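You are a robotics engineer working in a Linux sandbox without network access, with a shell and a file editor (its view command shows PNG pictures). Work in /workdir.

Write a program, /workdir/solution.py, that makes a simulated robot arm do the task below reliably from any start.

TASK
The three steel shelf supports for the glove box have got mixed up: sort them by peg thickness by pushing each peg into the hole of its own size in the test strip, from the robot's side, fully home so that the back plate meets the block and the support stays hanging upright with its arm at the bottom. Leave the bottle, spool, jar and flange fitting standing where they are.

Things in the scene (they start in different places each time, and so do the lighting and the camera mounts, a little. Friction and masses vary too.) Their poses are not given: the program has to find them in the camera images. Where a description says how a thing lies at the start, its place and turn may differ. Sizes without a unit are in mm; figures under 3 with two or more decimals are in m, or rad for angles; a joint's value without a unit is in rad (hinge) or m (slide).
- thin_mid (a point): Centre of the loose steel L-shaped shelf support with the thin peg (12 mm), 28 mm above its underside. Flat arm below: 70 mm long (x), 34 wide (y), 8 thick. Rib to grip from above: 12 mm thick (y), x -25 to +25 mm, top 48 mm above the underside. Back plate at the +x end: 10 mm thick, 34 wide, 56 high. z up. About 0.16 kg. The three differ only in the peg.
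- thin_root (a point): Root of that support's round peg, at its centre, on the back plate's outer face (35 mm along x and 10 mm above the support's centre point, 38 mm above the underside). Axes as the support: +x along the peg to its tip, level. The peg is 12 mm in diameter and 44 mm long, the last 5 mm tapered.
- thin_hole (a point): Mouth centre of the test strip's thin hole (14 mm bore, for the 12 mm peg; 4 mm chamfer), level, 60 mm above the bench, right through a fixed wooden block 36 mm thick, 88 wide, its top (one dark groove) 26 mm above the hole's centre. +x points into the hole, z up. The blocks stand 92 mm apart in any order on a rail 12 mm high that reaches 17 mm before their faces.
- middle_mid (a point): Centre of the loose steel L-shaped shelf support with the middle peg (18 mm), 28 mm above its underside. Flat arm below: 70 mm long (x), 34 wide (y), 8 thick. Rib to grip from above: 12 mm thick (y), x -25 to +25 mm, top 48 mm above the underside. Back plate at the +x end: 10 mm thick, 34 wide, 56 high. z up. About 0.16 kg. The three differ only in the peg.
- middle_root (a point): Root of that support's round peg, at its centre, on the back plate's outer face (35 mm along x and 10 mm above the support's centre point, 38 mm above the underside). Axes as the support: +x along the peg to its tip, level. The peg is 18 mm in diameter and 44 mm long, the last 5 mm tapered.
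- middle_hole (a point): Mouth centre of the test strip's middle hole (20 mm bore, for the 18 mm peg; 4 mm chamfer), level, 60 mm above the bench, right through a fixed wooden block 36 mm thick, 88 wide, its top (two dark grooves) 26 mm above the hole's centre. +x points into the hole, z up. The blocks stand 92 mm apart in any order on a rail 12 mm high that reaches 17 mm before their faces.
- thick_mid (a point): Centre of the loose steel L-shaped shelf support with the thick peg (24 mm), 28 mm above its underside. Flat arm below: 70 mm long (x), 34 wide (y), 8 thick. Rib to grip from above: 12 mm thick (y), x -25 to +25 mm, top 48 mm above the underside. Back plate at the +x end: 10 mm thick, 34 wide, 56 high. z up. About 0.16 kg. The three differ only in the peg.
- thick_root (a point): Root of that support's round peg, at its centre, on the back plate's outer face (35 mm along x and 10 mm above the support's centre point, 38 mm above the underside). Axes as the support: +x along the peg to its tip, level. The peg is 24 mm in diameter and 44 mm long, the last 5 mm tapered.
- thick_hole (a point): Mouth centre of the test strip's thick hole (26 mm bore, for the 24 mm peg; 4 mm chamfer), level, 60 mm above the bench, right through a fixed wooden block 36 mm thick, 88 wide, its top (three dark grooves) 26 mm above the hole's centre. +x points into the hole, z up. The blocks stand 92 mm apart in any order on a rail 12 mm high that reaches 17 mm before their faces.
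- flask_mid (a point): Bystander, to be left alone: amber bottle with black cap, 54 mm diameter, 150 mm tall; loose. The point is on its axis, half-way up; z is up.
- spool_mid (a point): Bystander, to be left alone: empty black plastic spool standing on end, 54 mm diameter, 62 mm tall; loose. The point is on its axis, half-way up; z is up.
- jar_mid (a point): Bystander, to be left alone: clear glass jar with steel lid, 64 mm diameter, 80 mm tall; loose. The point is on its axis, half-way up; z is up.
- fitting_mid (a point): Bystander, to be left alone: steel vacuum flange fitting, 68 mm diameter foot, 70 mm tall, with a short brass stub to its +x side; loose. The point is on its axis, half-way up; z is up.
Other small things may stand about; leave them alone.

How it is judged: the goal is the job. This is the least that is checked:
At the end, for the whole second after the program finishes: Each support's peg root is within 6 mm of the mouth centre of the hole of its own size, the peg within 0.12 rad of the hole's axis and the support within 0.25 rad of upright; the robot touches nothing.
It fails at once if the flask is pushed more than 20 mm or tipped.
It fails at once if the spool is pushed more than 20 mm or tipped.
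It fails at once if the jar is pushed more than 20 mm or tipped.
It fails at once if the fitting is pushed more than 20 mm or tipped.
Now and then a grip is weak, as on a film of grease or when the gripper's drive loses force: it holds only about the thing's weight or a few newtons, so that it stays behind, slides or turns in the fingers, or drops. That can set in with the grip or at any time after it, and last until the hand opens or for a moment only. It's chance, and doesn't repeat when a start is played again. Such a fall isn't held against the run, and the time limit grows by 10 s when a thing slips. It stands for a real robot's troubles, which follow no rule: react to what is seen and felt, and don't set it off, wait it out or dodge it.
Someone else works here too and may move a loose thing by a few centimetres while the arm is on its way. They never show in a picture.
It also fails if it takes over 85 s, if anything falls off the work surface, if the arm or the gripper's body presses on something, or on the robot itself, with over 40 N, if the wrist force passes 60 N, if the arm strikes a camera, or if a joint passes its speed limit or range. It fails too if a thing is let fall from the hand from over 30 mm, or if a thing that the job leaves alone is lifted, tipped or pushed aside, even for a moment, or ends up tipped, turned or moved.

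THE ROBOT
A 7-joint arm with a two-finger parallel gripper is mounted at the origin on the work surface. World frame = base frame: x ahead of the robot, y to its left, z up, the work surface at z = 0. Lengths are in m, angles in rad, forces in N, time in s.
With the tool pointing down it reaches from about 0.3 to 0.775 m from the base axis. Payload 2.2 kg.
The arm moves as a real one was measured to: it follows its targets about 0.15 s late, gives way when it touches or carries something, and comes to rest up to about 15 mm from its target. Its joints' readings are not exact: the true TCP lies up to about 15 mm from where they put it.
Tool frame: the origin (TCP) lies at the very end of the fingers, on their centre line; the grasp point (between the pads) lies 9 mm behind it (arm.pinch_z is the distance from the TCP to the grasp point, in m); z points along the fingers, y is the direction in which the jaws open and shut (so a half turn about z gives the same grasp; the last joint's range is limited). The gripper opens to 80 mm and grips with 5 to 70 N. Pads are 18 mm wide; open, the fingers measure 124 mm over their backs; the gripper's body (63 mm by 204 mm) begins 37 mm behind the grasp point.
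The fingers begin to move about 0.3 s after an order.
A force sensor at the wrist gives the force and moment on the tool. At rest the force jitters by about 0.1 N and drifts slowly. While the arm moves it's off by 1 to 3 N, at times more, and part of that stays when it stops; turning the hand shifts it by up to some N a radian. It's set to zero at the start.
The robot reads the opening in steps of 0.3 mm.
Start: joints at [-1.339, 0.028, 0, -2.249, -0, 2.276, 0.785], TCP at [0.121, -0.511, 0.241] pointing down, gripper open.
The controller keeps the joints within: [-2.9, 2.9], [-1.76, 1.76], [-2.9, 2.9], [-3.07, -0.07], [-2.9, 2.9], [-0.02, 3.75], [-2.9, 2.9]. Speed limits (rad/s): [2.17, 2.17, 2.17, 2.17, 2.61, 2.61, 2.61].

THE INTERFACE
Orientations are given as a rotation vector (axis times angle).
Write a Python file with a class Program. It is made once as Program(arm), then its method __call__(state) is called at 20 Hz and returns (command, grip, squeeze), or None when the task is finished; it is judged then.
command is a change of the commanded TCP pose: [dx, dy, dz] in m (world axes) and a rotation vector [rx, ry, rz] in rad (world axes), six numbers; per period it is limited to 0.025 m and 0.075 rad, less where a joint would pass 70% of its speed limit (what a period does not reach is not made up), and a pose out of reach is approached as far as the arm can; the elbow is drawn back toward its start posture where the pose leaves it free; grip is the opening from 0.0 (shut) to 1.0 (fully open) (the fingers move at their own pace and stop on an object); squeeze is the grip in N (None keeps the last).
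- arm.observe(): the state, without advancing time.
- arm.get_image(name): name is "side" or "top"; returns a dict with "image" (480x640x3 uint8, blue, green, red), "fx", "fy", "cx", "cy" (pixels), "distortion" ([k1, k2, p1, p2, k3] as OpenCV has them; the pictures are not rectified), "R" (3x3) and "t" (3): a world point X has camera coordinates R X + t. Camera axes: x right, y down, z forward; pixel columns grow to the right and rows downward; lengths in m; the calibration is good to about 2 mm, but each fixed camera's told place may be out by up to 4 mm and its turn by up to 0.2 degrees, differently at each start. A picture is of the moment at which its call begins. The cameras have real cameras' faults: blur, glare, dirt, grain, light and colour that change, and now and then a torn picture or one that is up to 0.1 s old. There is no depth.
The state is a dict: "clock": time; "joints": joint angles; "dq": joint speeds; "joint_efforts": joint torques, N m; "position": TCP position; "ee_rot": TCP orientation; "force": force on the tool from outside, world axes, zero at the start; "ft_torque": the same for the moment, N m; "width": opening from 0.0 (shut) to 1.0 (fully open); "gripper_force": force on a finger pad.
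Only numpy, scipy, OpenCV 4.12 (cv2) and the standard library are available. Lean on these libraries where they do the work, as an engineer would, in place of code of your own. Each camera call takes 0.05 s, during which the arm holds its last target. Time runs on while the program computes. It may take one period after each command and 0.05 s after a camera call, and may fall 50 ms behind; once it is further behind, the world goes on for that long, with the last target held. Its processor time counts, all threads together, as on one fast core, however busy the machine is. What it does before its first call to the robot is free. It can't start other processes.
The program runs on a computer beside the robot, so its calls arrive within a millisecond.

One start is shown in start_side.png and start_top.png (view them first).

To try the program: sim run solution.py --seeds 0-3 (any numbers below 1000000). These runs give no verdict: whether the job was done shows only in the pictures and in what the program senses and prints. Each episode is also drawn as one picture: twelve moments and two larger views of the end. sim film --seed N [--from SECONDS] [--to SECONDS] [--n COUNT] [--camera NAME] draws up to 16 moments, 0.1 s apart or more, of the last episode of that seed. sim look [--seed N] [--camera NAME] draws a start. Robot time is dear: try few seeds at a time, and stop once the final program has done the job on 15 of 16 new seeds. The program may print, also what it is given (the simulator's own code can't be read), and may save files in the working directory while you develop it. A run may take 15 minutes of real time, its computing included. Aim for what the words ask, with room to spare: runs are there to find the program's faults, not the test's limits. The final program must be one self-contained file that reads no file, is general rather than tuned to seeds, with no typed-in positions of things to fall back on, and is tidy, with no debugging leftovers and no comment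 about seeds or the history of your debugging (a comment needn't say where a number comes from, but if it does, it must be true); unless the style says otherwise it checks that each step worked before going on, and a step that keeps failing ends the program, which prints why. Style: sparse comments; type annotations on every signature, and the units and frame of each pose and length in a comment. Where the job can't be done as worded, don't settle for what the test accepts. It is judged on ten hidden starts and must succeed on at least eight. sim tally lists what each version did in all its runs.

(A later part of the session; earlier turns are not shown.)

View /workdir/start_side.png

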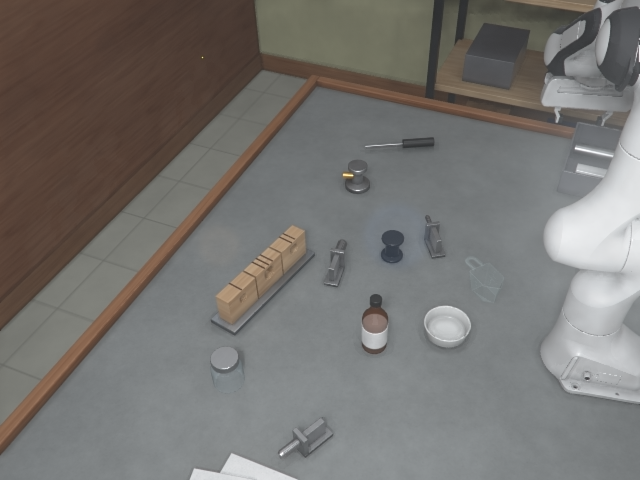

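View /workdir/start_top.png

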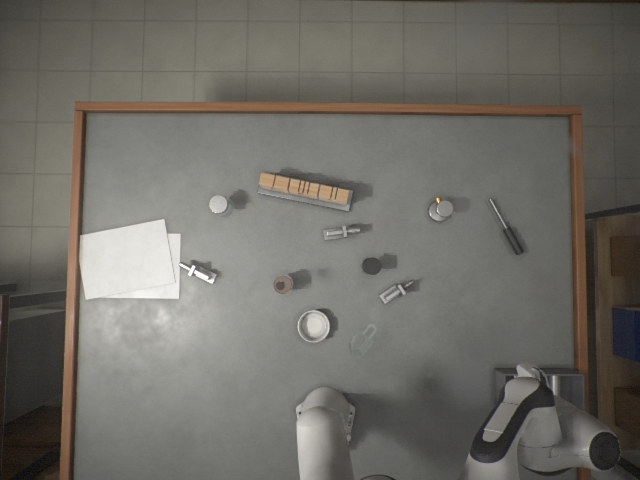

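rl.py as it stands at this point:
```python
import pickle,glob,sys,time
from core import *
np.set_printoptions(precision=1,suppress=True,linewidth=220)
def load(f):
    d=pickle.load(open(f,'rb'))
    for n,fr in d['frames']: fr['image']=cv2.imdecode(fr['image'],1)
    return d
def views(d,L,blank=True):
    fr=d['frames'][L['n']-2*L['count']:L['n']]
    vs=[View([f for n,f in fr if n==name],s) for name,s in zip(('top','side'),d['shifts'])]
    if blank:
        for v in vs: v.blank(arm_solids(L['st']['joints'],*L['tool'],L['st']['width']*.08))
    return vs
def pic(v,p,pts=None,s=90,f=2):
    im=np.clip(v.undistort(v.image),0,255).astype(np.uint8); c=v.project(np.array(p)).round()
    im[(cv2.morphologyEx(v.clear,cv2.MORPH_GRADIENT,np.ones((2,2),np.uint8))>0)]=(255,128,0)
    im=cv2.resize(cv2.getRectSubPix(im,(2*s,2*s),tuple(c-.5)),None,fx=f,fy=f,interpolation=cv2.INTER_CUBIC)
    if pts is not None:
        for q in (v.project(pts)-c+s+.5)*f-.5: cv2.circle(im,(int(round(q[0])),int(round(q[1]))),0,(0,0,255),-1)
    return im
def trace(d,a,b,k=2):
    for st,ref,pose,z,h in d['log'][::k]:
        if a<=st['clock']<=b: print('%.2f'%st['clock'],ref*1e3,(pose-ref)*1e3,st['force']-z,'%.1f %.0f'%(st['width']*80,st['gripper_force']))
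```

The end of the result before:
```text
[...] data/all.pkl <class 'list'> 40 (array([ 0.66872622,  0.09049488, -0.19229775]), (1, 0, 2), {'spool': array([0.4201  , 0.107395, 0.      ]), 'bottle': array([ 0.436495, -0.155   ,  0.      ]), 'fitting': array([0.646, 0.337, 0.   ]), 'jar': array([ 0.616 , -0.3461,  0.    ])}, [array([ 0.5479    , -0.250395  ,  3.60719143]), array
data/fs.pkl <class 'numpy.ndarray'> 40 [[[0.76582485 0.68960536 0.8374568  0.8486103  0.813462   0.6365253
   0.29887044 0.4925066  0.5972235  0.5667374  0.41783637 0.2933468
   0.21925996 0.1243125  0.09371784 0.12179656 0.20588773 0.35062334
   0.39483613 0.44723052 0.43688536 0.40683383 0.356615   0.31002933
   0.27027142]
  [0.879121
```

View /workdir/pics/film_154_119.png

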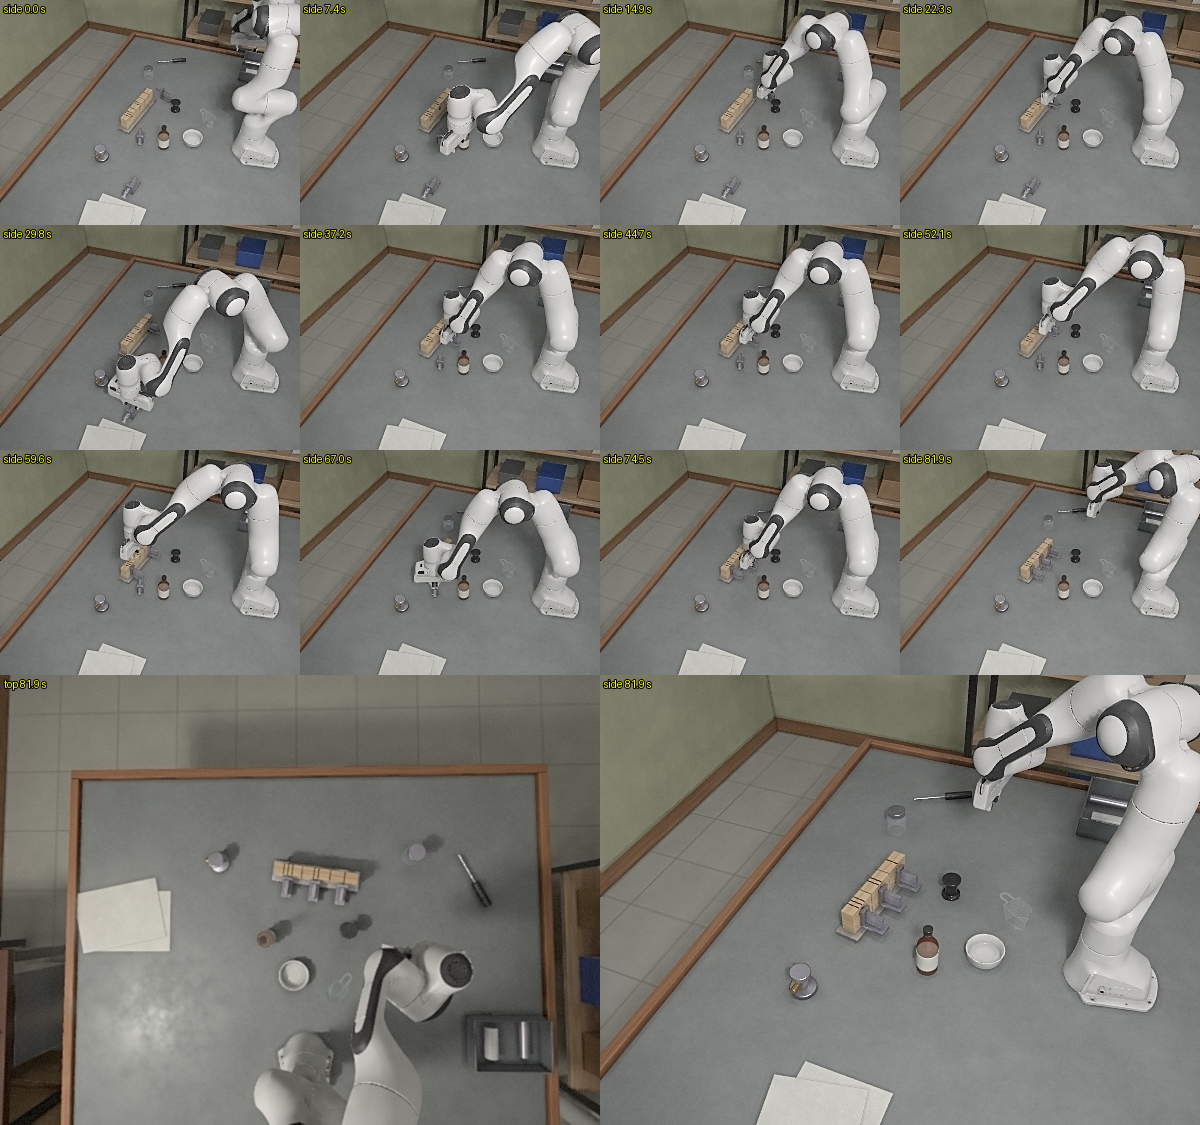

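```bash
cd /workdir && cat > w1.py <<'E'
from rl import *
import re
out=[]
for f in sorted(glob.glob('old/r*.pkl')+glob.glob('runs/r*.pkl')):
    d=pickle.load(open(f,'rb'))
    if 'text' not in d or not any('all three' in t for t in d['text']): print(f,'skip'); continue
    ins=[L for L in d['looks'] if L['tag']=='inspect']
    if not ins: continue
    for n,fr in d['frames']: fr['image']=cv2.imdecode(fr['image'],1)
    try: sc=Scene([View([f for n,f in d['frames'][:6] if n==name],np.zeros(3)) for name in('top','side')])
    except Setback as e: print(f,e); continue
    first=d['looks'][0]['places'][-3:]; last=ins[-1]['places'][-3:]; strip=ins[-1]['places'][0]
    lab=[]
    for s in sc.supports:
        k=np.argmin([np.linalg.norm(s.place[:2]-p[:2]) for p in first])
        lab.append(sc.holes[int(round((last[k][:3]-strip[:3])@turn(strip[3])[:,1]/.092))+1])
    lab=tuple(lab)
    if lab not in SIZINGS: print(f,'bad',lab); continue
    m=sc.odds[lab]-max(v for k,v in sc.odds.items() if k!=lab)
    print(f,sc.strip.place*1e3,lab,'%.1f'%m)
    out.append((f,sc.strip.place,lab,[s.place for s in sc.supports],sc.shifts,m))
pickle.dump(out,open('data2/labs.pkl','wb'))
E
python3 w1.py | sort -k2,3
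```

```text
old/r22873192.pkl [ 556.5   84.     0.  -188.9] (2, 1, 0) 1.9
runs/r28208566.pkl [ 587.5  -28.4    0.  -142.9] (0, 1, 2) -2.9
old/r22078311.pkl [ 590.7   47.1    0.  -138.2] (2, 1, 0) 4.4
old/r21016323.pkl [ 623.3   26.6    0.  -107.5] (1, 2, 0) 5.4
old/r23343912.pkl [ 624.6   -7.     0.  -158.5] (1, 0, 2) 2.5
old/r23074654.pkl [ 656.5 -124.     0.    63.5] (2, 1, 0) 3.2
old/r21470107.pkl [ 659.2  -91.3    0.  -165.4] (1, 2, 0) 4.6
old/r23463553.pkl [ 666.8 -147.     0.    49.4] (1, 0, 2) 4.7
old/r21494840.pkl [ 668.7   90.5    0.  -192.1] (1, 2, 0) 2.5
old/r22873893.pkl [ 675.   -27.5    0.  -179. ] (2, 0, 1) 5.0
old/r22571140.pkl [ 676.9   58.7    0.  -127. ] (0, 1, 2) 3.5
old/r21396425.pkl [585.4 -26.    0.   33.6] (2, 1, 0) 4.3
old/r24934247.pkl [588.  -24.7   0.    3. ] (1, 0, 2) 5.4
old/r22080619.pkl [592.4 -23.    0.  116.1] (2, 1, 0) 2.6
old/r22870450.pkl [592.4 -23.    0.  116.1] (2, 1, 0) 2.6
old/r25286037.pkl [592.4 -23.    0.  116.1] (2, 1, 0) 2.6
old/r24143197.pkl [602.8 117.    0.   33.8] (0, 1, 2) 4.1
old/r24317671.pkl [602.8 117.    0.   33.8] (0, 1, 2) 4.1
old/r21504906.pkl [613.   88.4   0.  180.4] (1, 2, 0) 3.6
old/r26934828.pkl [620.9 -33.    0.   64.4] (0, 1, 2) 4.1
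old/r22049644.pkl [622.4 -87.9   0.  111.5] (2, 0, 1) 2.5
old/r23369822.pkl [623.4  -8.9   0.  180.4] (1, 0, 2) 3.0
old/r26379666.pkl [634.  -75.9   0.  180.4] (0, 2, 1) -0.9
old/r23170090.pkl [636.7 -81.7   0.   88.5] (1, 2, 0) 3.3
old/r23105901.pkl [646.4  22.9   0.    4.6] (2, 0, 1) 2.6
old/r24146712.pkl [647.2 106.7   0.  172.5] (1, 2, 0) 4.9
old/r24317390.pkl [647.2 106.7   0.  172.5] (1, 2, 0) 4.9
old/r22640496.pkl [655.7  57.3   0.  145.9] (2, 1, 0) 2.8
old/r22901449.pkl [655.7  57.3   0.  145.9] (2, 1, 0) 2.8
old/r26143162.pkl [655.7 -55.8   0.  -56.5] (1, 2, 0) 3.9
old/r23181367.pkl [660.7  23.1   0.  -67.5] (1, 2, 0) 2.3
old/r26940792.pkl [667.   51.9   0.   98.8] (0, 2, 1) 3.7
runs/r28121407.pkl [667.   51.9   0.   98.8] (0, 2, 1) 3.7
old/r23354295.pkl [668.5 -55.5   0.  189.9] (2, 1, 0) 1.0
old/r23076962.pkl [669.3 -58.1   0.  -53.2] (1, 2, 0) 5.5
old/r21012363.pkl [671.2  98.    0.  -54.1] (2, 1, 0) 5.7
old/r22598407.pkl [673.1  21.8   0.  -94. ] (1, 0, 2) 0.2
old/r23461535.pkl [685.4 -20.3   0.  125.5] (1, 0, 2) 3.0
old/r26115958.pkl [685.7  -1.1   0.    2.4] (1, 2, 0) 3.9
old/r23349745.pkl [694.7  28.4   0.  131. ] (2, 1, 0) 4.3
old/r25274011.pkl [694.7  28.4   0.  131. ] (2, 1, 0) 4.3
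old/r24952474.pkl [708.1 -27.5   0.  -60.5] (0, 1, 2) 3.7
old/r25290978.pkl [708.1 -27.5   0.  -60.5] (0, 1, 2) 3.7
old/r21255454.pkl skip
old/r21255693.pkl skip
old/r21255747.pkl skip
old/r21256939.pkl skip
old/r22060570.pkl skip
old/r22621751.pkl skip
old/r23525082.pkl skip
old/r23528690.pkl skip
old/r23536693.pkl skip
old/r23545910.pkl skip
old/r23770884.pkl skip
old/r23776750.pkl skip
old/r23789508.pkl skip
old/r23794575.pkl skip
old/r23919949.pkl skip
old/r23944171.pkl skip
old/r23956520.pkl skip
old/r23959029.pkl skip
old/r24000466.pkl skip
old/r25104330.pkl skip
old/r25113029.pkl skip
old/r25752489.pkl skip
old/r25994372.pkl skip
old/r26021068.pkl skip
old/r26185120.pkl skip
old/r26253700.pkl skip
old/r26254118.pkl skip
old/r26256739.pkl skip
old/r26257704.pkl skip
old/r27020954.pkl skip
```

```bash
cd /workdir && python3 -m pyflakes solution.py 2>&1 | head -5; grep -n "DEBUG\|seed" solution.py; md5sum solution.py; sim run solution.py --seeds 126-129
```

```text
d1109a01cf4f40fbbcea48b2b128fd01  solution.py
seed 126: ran (51.82 s, 2.07 s of it while the program computed)
  peaks (forces smoothed over 0.04 s; joint_speed as a share of its limit): {'wrist_N': 16.23, 'joint_speed': 0.55}; upsets: ['thin_support was moved 18 mm at 3.8 s']
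  printed:
      5.0 s: something has been moved
     18.7 s: the thin support is home
     23.6 s: the middle support: the grip has weakened; gripping anew
     33.7 s: the middle support is home
     48.4 s: the thick support is home
     50.3 s: the thick support is seen hanging, its root 2 mm before the mouth
     50.3 s: the thin support is seen hanging, its root 3 mm before the mouth
     50.3 s: the middle support is seen hanging, its root 4 mm before the mouth
     50.3 s: all three supports hang in their holes
seed 127: ran (54.72 s, 2.92 s of it while the program computed)
  peaks (forces smoothed over 0.04 s; joint_speed as a share of its limit): {'wrist_N': 17.38, 'joint_speed': 0.52}
  printed:
      8.7 s: the thin support: the grip has weakened; gripping anew
     20.4 s: the thin support is home
     35.2 s: the middle support is home
     51.0 s: the thick support is home
     53.2 s: the thick support is seen hanging, its root 3 mm before the mouth
     53.2 s: the middle support is seen hanging, its root 4 mm before the mouth
     53.2 s: the thin support is seen hanging, its root 4 mm before the mouth
     53.2 s: all three supports hang in their holes
seed 128: ran (65.93 s, 3.03 s of it while the program computed)
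  peaks (forces smoothed over 0.04 s; joint_speed as a share of its limit): {'wrist_N': 17.17, 'joint_speed': 0.58}
  printed:
     14.8 s: the thin support: the peg missed the hole; gripping anew
     19.4 s: the thin support: it looks tilted or sunk; gripping anew
     28.9 s: the thin support is home
     35.3 s: the middle support: the grip has weakened; gripping anew
     46.3 s: the middle support is home
     62.7 s: the thick support is home
     64.4 s: the middle support is seen hanging, its root 1 mm before the mouth
     64.4 s: the thick support is seen hanging, its root 2 mm before the mouth
     64.4 s: the thin support is seen hanging, its root 2 mm before the mouth
     64.4 s: all three supports hang in their holes
seed 129: ran (56.22 s, 3.32 s of it while the program computed)
  peaks (forces smoothed over 0.04 s; joint_speed as a share of its limit): {'wrist_N': 16.35, 'joint_speed': 0.7}
  printed:
     19.3 s: the thin support is home
     35.7 s: the middle support is home
     52.3 s: the thick support is home
     54.7 s: the thin support is seen hanging, its root 4 mm before the mouth
     54.7 s: the middle support is seen hanging, its root 3 mm before the mouth
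     54.7 s: the thick support is seen hanging, its root 4 mm before the mouth
     54.7 s: all three supports hang in their holes
seed 126 drawn, picture: /workdir/pics/film_158_126.png
seed 127 drawn, picture: /workdir/pics/film_158_127.png
seed 128 drawn, picture: /workdir/pics/film_158_128.png
seed 129 drawn, picture: /workdir/pics/film_158_129.png
4 run
```

```bash
cd /workdir && cat > ends.py <<'E'
import sys,glob,cv2,numpy as np
rows=[]
for s in sys.argv[1:]:
    im=cv2.imread(sorted(glob.glob(f'pics/film_*_{s}.png'),key=lambda f:int(f.split('_')[1]))[-1])[675:]
    t=im[60:300,150:500]; sd=im[90:330,720:1070]
    r=cv2.resize(np.hstack([t,sd]),None,fx=2,fy=2,interpolation=cv2.INTER_CUBIC); cv2.putText(r,s,(5,25),0,.9,(0,255,255),2); rows.append(r)
cv2.imwrite('pics/ends.png',np.vstack(rows))
E
python3 ends.py 126 127 128 129
```

View /workdir/pics/ends.png

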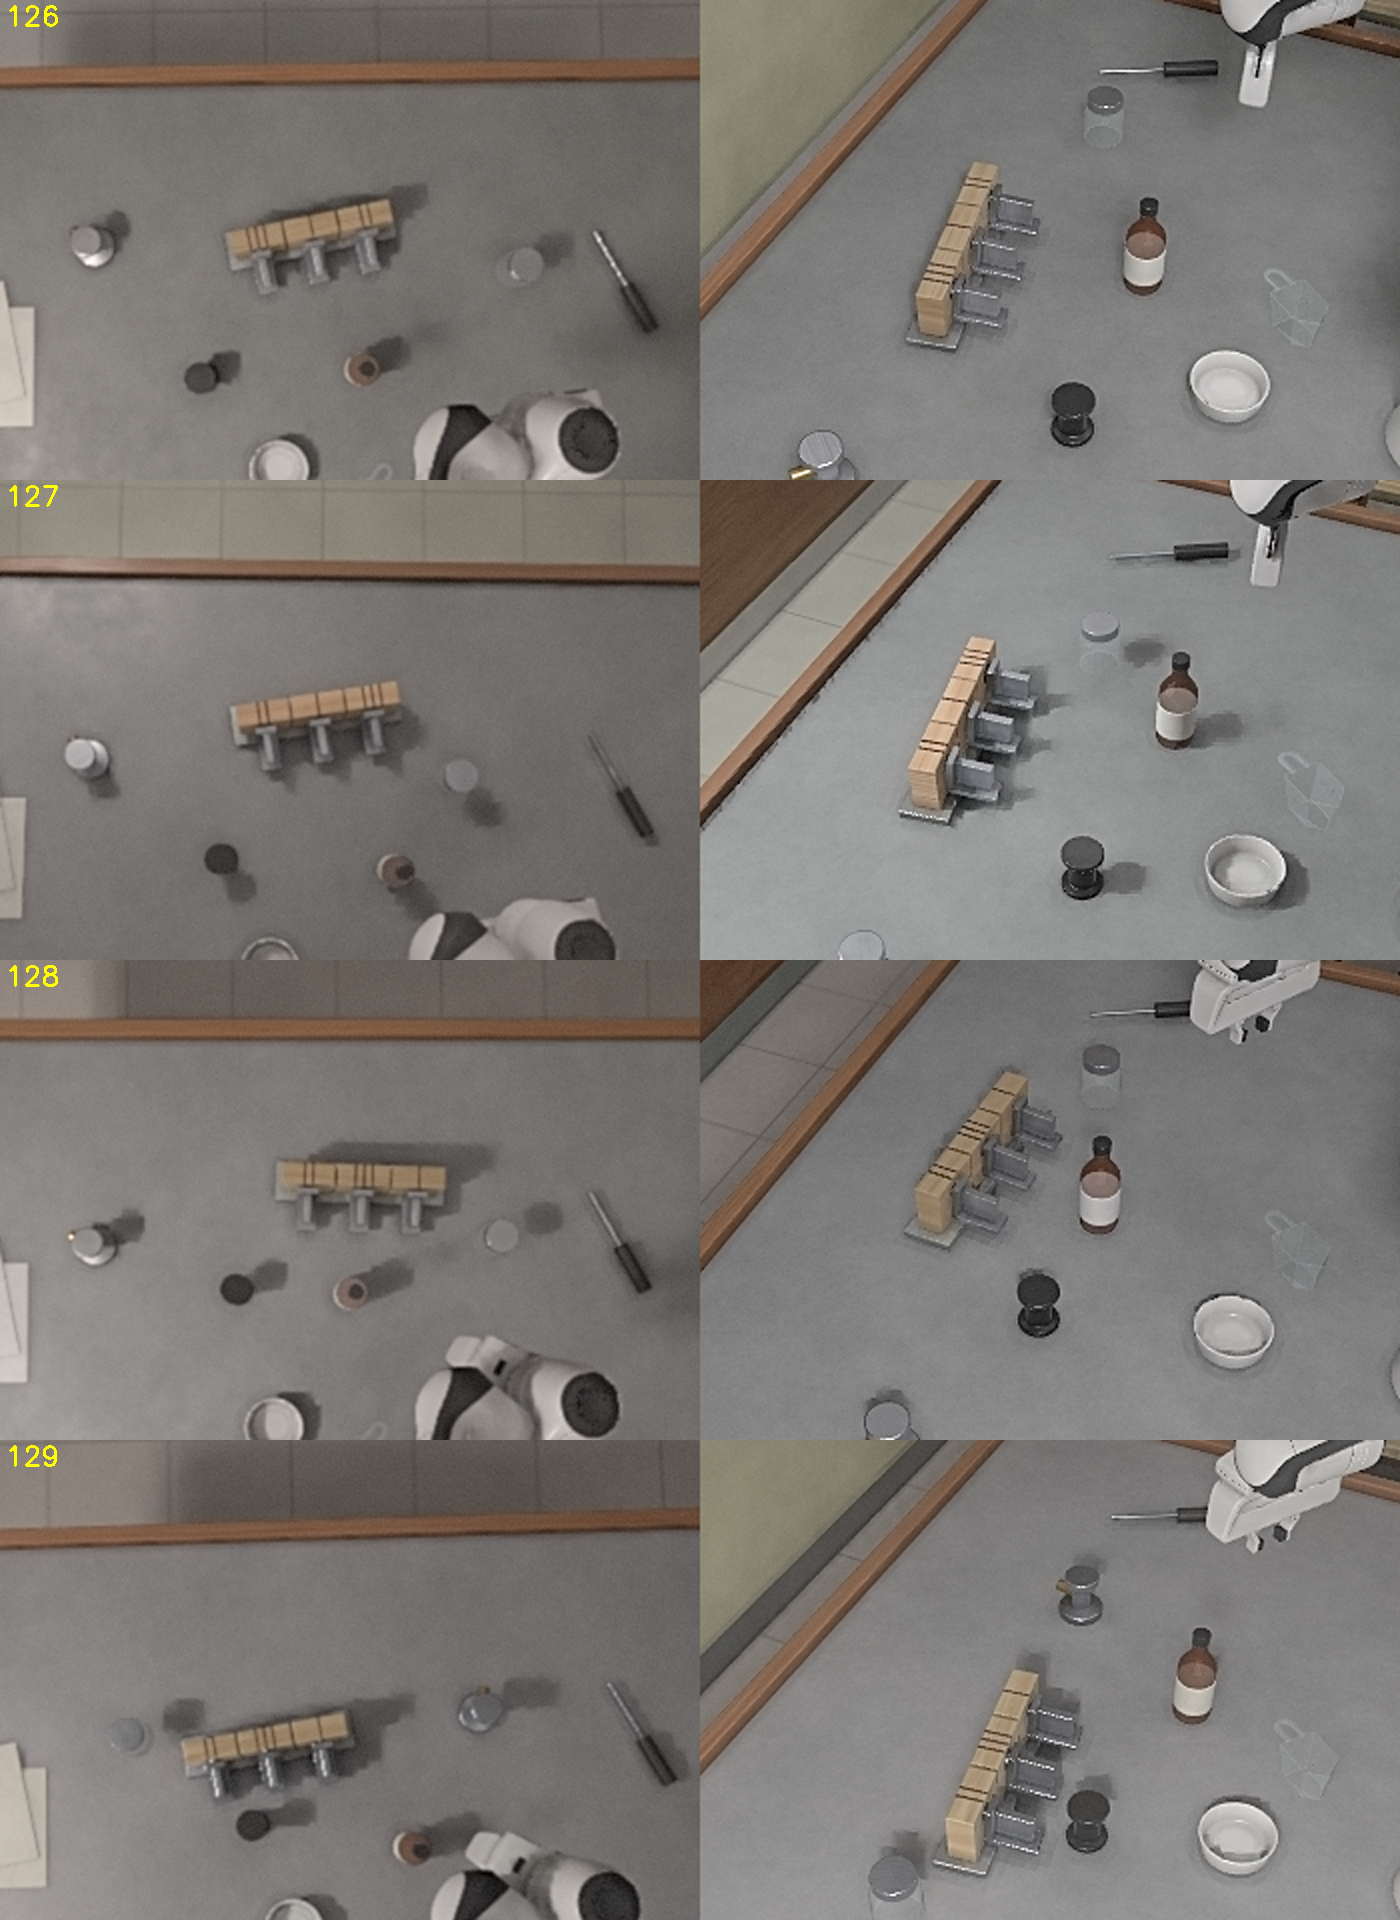

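```bash
cd /workdir && sim run solution.py --seeds 130-133 | grep -v drawn; python3 ends.py 130 131 132 133
```

View /workdir/pics/ends.png

```text
seed 130: ran (52.85 s, 3.25 s of it while the program computed)
  peaks (forces smoothed over 0.04 s; joint_speed as a share of its limit): {'wrist_N': 16.11, 'joint_speed': 0.6}; upsets: ['thin_support was moved 34 mm at 4.2 s']
  printed:
      5.7 s: something has been moved
     19.7 s: the thin support is home
     34.0 s: the middle support is home
     49.3 s: the thick support is home
     51.3 s: the thin support is seen hanging, its root 3 mm before the mouth
     51.3 s: the thick support is seen hanging, its root 3 mm before the mouth
     51.3 s: the middle support is seen hanging, its root 2 mm before the mouth
     51.3 s: all three supports hang in their holes
seed 131: ran (58.19 s, 2.34 s of it while the program computed)
  peaks (forces smoothed over 0.04 s; joint_speed as a share of its limit): {'wrist_N': 16.93, 'joint_speed': 0.56}
  printed:
     23.2 s: the middle support is home
     38.6 s: the thick support is home
     54.8 s: the thin support is home
     56.7 s: the thick support is seen hanging, its root 2 mm before the mouth
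     56.7 s: the thin support is seen hanging, its root 3 mm before the mouth
     56.7 s: the middle support is seen hanging, its root 2 mm before the mouth
     56.7 s: all three supports hang in their holes
seed 132: ran (56.49 s, 2.39 s of it while the program computed)
  peaks (forces smoothed over 0.04 s; joint_speed as a share of its limit): {'wrist_N': 17.38, 'joint_speed': 0.46}
  printed:
     16.6 s: the thin support is home
     37.6 s: the thick support is home
     53.0 s: the middle support is home
     55.0 s: the middle support is seen hanging, its root 1 mm before the mouth
     55.0 s: the thick support is seen hanging, its root 2 mm before the mouth
     55.0 s: the thin support is seen hanging, its root 3 mm before the mouth
     55.0 s: all three supports hang in their holes
seed 133: ran (58.35 s, 3.35 s of it while the program computed)
  peaks (forces smoothed over 0.04 s; joint_speed as a share of its limit): {'wrist_N': 17.04, 'joint_speed': 0.69}; upsets: ['thin_support was moved 21 mm at 6.5 s']
  printed:
     23.6 s: the thick support is home
     40.0 s: the thin support is home
     55.2 s: the middle support is home
     56.8 s: the thick support is seen hanging, its root 2 mm before the mouth
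     56.8 s: the middle support is seen hanging, its root 3 mm before the mouth
     56.8 s: the thin support is seen hanging, its root 3 mm before the mouth
     56.8 s: all three supports hang in their holes
4 run
```

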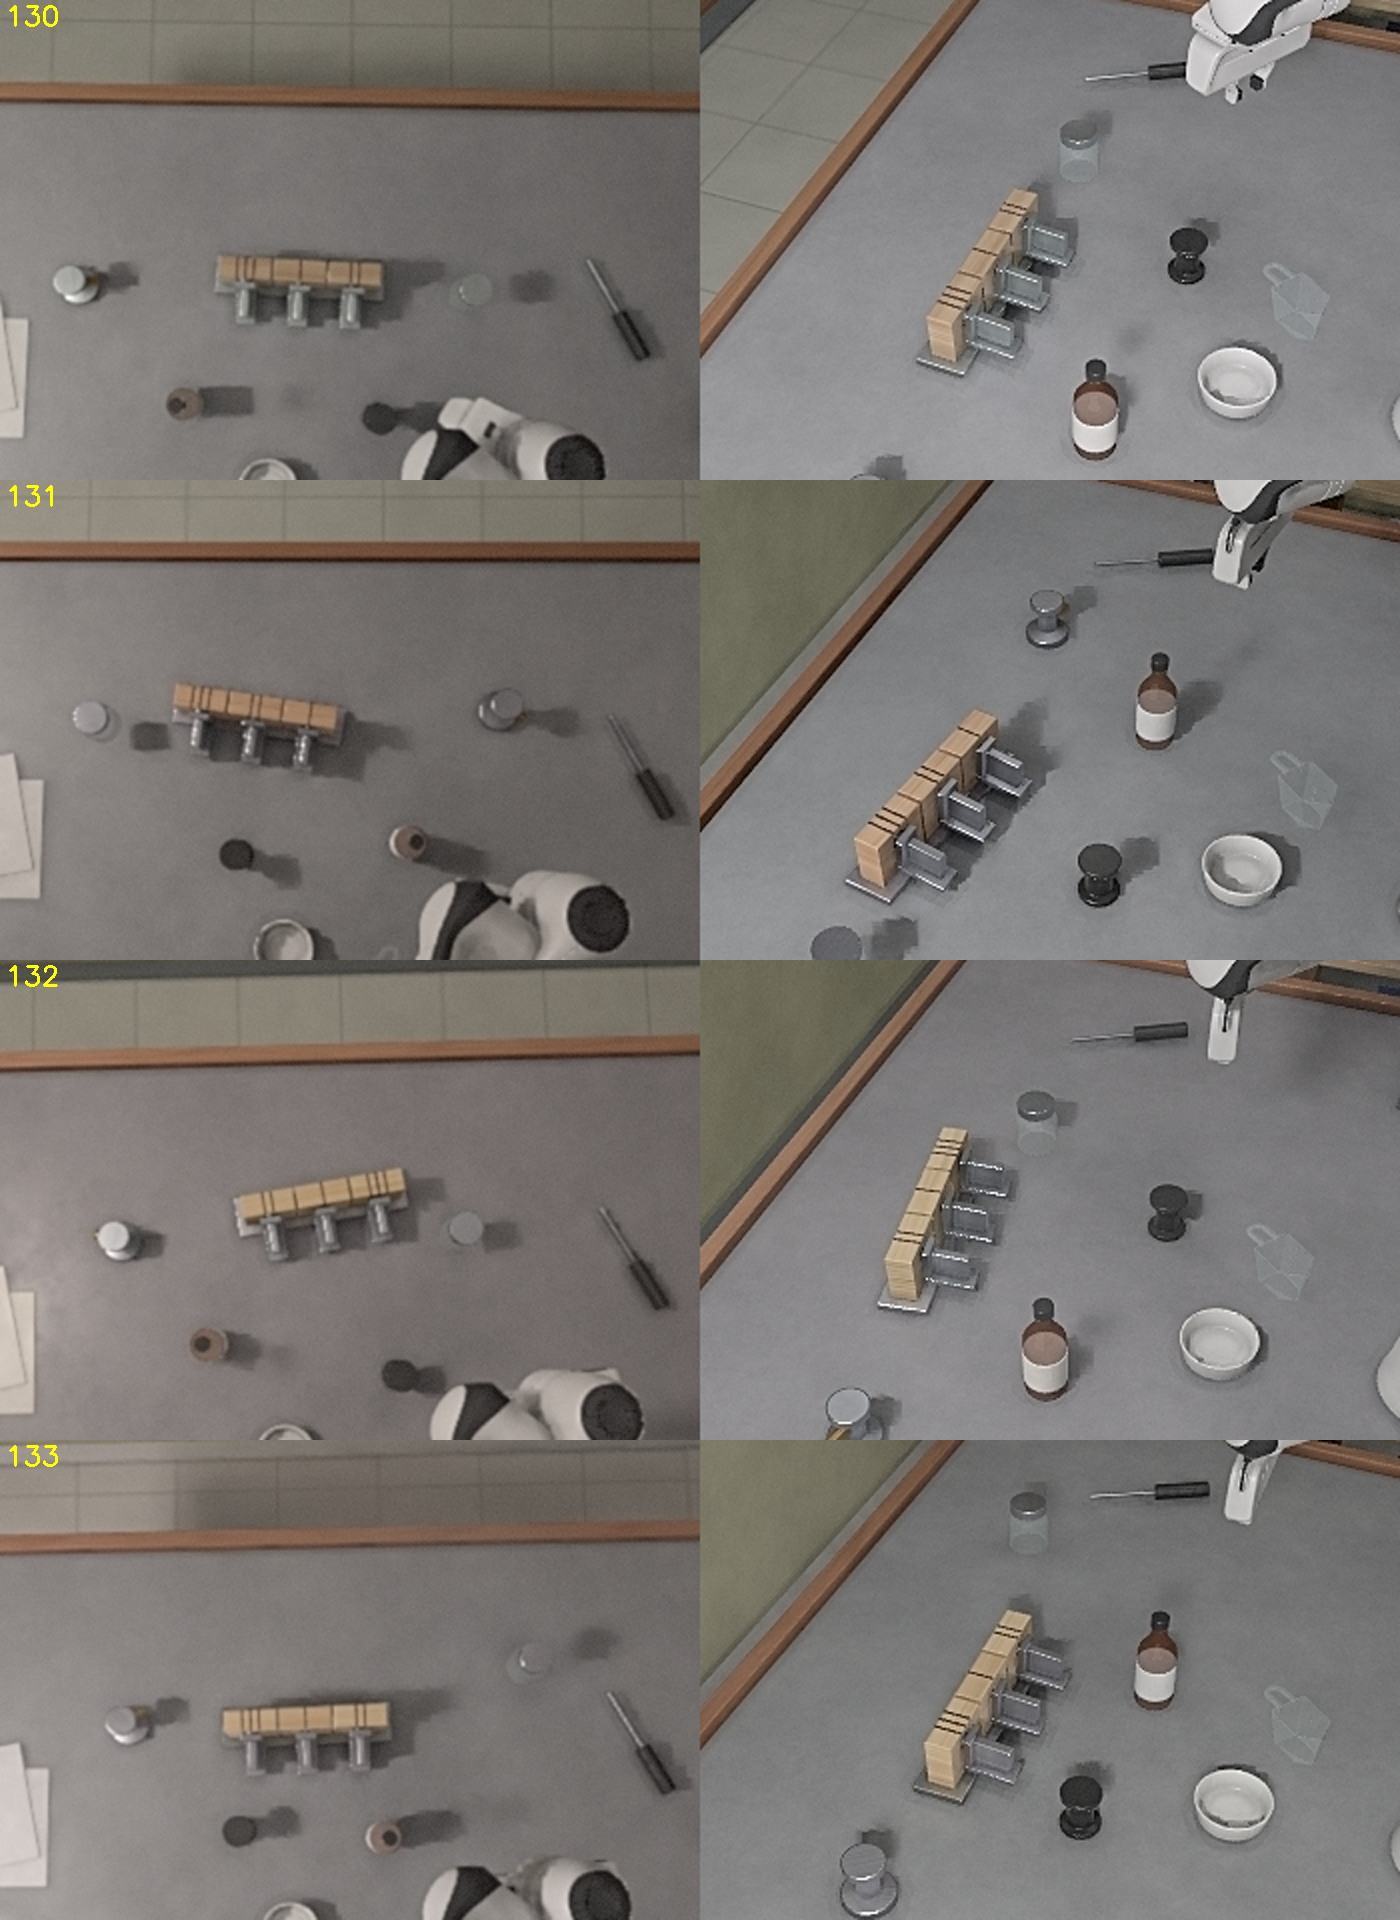

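```bash
cd /workdir && sim run solution.py --seeds 134-137 | grep -v drawn; python3 ends.py 134 135 136 137
```

View /workdir/pics/ends.png

```text
seed 134: ran (52.18 s, 2.43 s of it while the program computed)
  peaks (forces smoothed over 0.04 s; joint_speed as a share of its limit): {'wrist_N': 17.22, 'joint_speed': 0.64}; upsets: ['thin_support was moved 31 mm at 3.2 s']
  printed:
      4.5 s: something has been moved
     17.9 s: the thin support is home
     32.9 s: the middle support is home
     48.5 s: the thick support is home
     50.7 s: the middle support is seen hanging, its root 2 mm before the mouth
     50.7 s: the thin support is seen hanging, its root 2 mm before the mouth
     50.7 s: the thick support is seen hanging, its root 2 mm before the mouth
     50.7 s: all three supports hang in their holes
seed 135: ran (56.29 s, 2.79 s of it while the program computed)
  peaks (forces smoothed over 0.04 s; joint_speed as a share of its limit): {'wrist_N': 17.16, 'joint_speed': 0.57}
  printed:
      8.9 s: the thin support: the grip has weakened; gripping anew
     10.6 s: the thin support: the grip has weakened; gripping anew
     21.6 s: the thin support is home
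     39.1 s: the middle support is home
     53.0 s: the thick support is home
     54.8 s: the thick support is seen hanging, its root 4 mm before the mouth
     54.8 s: the thin support is seen hanging, its root 4 mm before the mouth
     54.8 s: the middle support is seen hanging, its root 4 mm before the mouth
     54.8 s: all three supports hang in their holes
seed 136: ran (53.55 s, 2.3 s of it while the program computed)
  peaks (forces smoothed over 0.04 s; joint_speed as a share of its limit): {'wrist_N': 17.08, 'joint_speed': 0.68}; upsets: ['thin_support was moved 29 mm at 3.0 s']
  printed:
      4.3 s: something has been moved
     18.6 s: the thin support is home
     31.8 s: the middle support is home
     34.3 s: something has been moved
     38.4 s: the thick support: the grip has weakened; gripping anew
     50.0 s: the thick support is home
     52.1 s: the middle support is seen hanging, its root 3 mm before the mouth
     52.1 s: the thick support is seen hanging, its root 2 mm before the mouth
     52.1 s: the thin support is seen hanging, its root 3 mm before the mouth
     52.1 s: all three supports hang in their holes
seed 137: ran (57.28 s, 2.18 s of it while the program computed)
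  peaks (forces smoothed over 0.04 s; joint_speed as a share of its limit): {'wrist_N': 18.19, 'joint_speed': 0.52}; upsets: ['thin_support was moved 26 mm at 2.1 s']
  printed:
      4.4 s: something has been moved
     20.6 s: the middle support is home
     26.0 s: the thin support: the grip has weakened; gripping anew
     38.3 s: the thin support is home
     54.0 s: the thick support is home
     55.8 s: the middle support is seen hanging, its root 3 mm before the mouth
     55.8 s: the thick support is seen hanging, its root 3 mm before the mouth
     55.8 s: the thin support is seen hanging, its root 2 mm before the mouth
     55.8 s: all three supports hang in their holes
4 run
```

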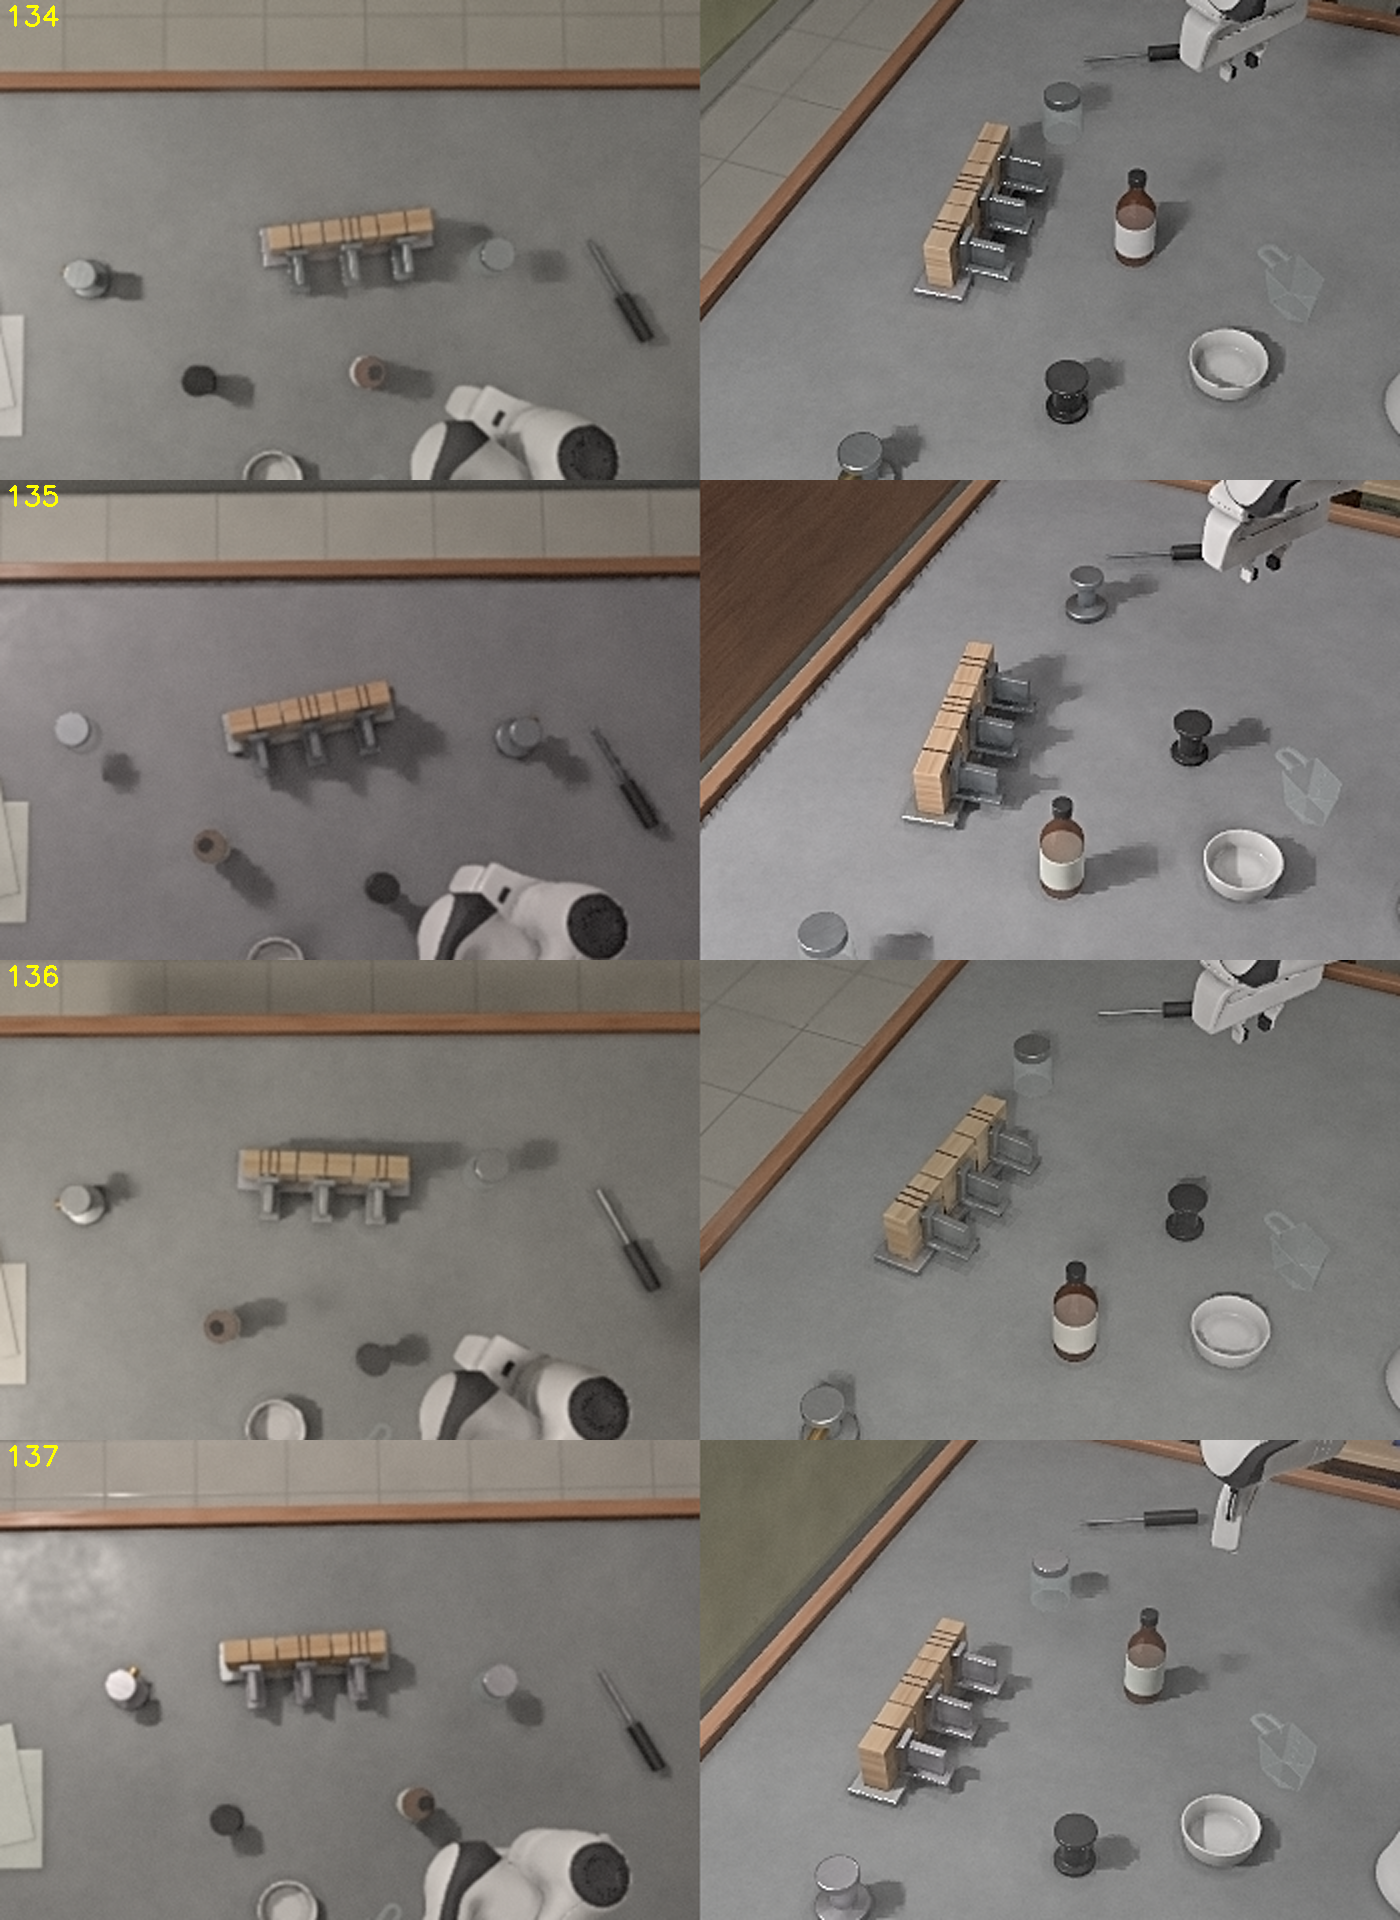

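```bash
cd /workdir && sim run solution.py --seeds 138-141 | grep -v drawn; python3 ends.py 138 139 140 141; sim tally | tail -4
```

View /workdir/pics/ends.png

```text
seed 138: ran (57.02 s, 3.02 s of it while the program computed)
  peaks (forces smoothed over 0.04 s; joint_speed as a share of its limit): {'wrist_N': 16.73, 'joint_speed': 0.61}
  printed:
     15.5 s: the thin support: the grip has weakened; gripping anew
     23.8 s: the thin support is home
     37.2 s: the middle support is home
     53.3 s: the thick support is home
     55.5 s: the thick support is seen hanging, its root 4 mm before the mouth
     55.5 s: the middle support is seen hanging, its root 3 mm before the mouth
     55.5 s: the thin support is seen hanging, its root 4 mm before the mouth
     55.5 s: all three supports hang in their holes
seed 139: ran (54.2 s, 3.45 s of it while the program computed)
  peaks (forces smoothed over 0.04 s; joint_speed as a share of its limit): {'wrist_N': 16.71, 'joint_speed': 0.47}
  printed:
     19.0 s: the thin support is home
     35.4 s: the middle support is home
     50.7 s: the thick support is home
     52.7 s: the thick support is seen hanging, its root 3 mm before the mouth
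     52.7 s: the middle support is seen hanging, its root 3 mm before the mouth
     52.7 s: the thin support is seen hanging, its root 3 mm before the mouth
     52.7 s: all three supports hang in their holes
seed 140: ran (56.24 s, 3.44 s of it while the program computed)
  peaks (forces smoothed over 0.04 s; joint_speed as a share of its limit): {'wrist_N': 16.3, 'joint_speed': 0.59}; upsets: ['thin_support was moved 17 mm at 4.8 s']
  printed:
      6.3 s: something has been moved
     20.9 s: the thin support is home
     37.1 s: the middle support is home
     52.9 s: the thick support is home
     54.7 s: the thick support is seen hanging, its root 4 mm before the mouth
     54.7 s: the middle support is seen hanging, its root 4 mm before the mouth
     54.7 s: the thin support is seen hanging, its root 5 mm before the mouth
     54.7 s: all three supports hang in their holes
seed 141: ran (53.83 s, 2.77 s of it while the program computed)
  peaks (forces smoothed over 0.04 s; joint_speed as a share of its limit): {'wrist_N': 17.68, 'joint_speed': 0.68}; upsets: ['thin_support was moved 33 mm at 3.0 s']
  printed:
      4.3 s: something has been moved
     13.7 s: the thin support: the grip has weakened; gripping anew
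     22.3 s: the thin support is home
     36.8 s: the middle support is home
     50.5 s: the thick support is home
     52.3 s: the thick support is seen hanging, its root 1 mm before the mouth
     52.3 s: the middle support is seen hanging, its root 2 mm before the mouth
     52.3 s: the thin support is seen hanging, its root 2 mm before the mouth
     52.3 s: all three supports hang in their holes
4 run
version 29, solution.py: 8 runs, on seeds 118-125; peak wrist force 22 N, highest fall 8 mm, largest shift of a thing to be left alone 0 mm
version 30, dev.py: 3 runs, on seeds 119-120,124; peak wrist force 23 N, highest fall 9 mm, largest shift of a thing to be left alone 0 mm
version 31, dev.py: 2 runs, on seeds 119,124; peak wrist force 17 N, highest fall 1 mm, largest shift of a thing to be left alone 0 mm
version 32, solution.py as it stands: 16 runs, on seeds 126-141; peak wrist force 18 N, highest fall 1 mm, largest shift of a thing to be left alone 0 mm
```

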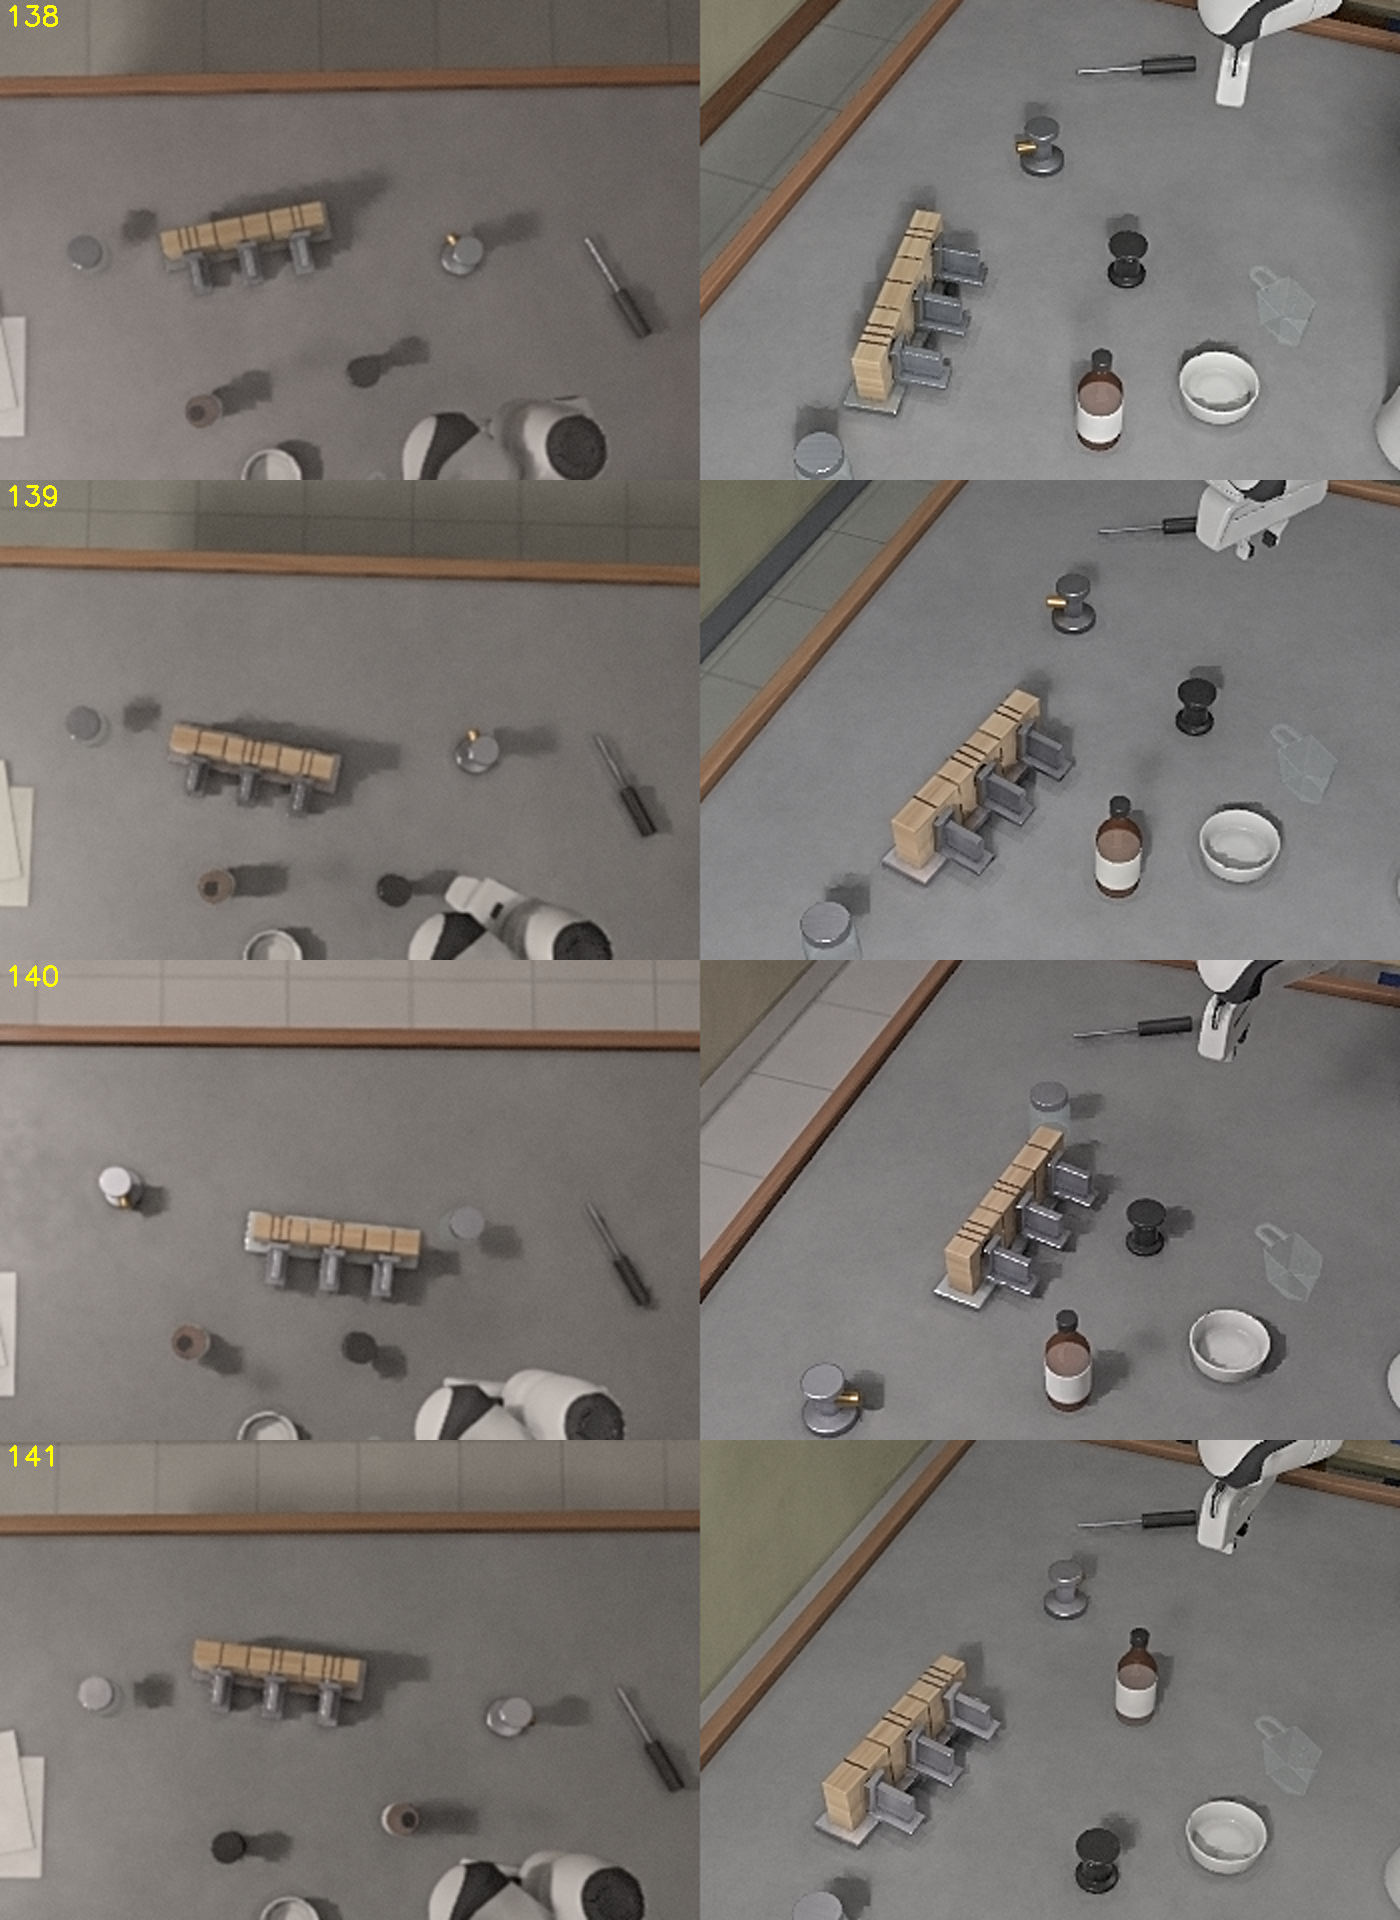

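```bash
cd /workdir && md5sum solution.py; grep -nE "open\(|pickle|DEBUG|seed" solution.py; awk 'length>120' solution.py; wc -l solution.py
```

```text
d1109a01cf4f40fbbcea48b2b128fd01  solution.py
1633 solution.py
```

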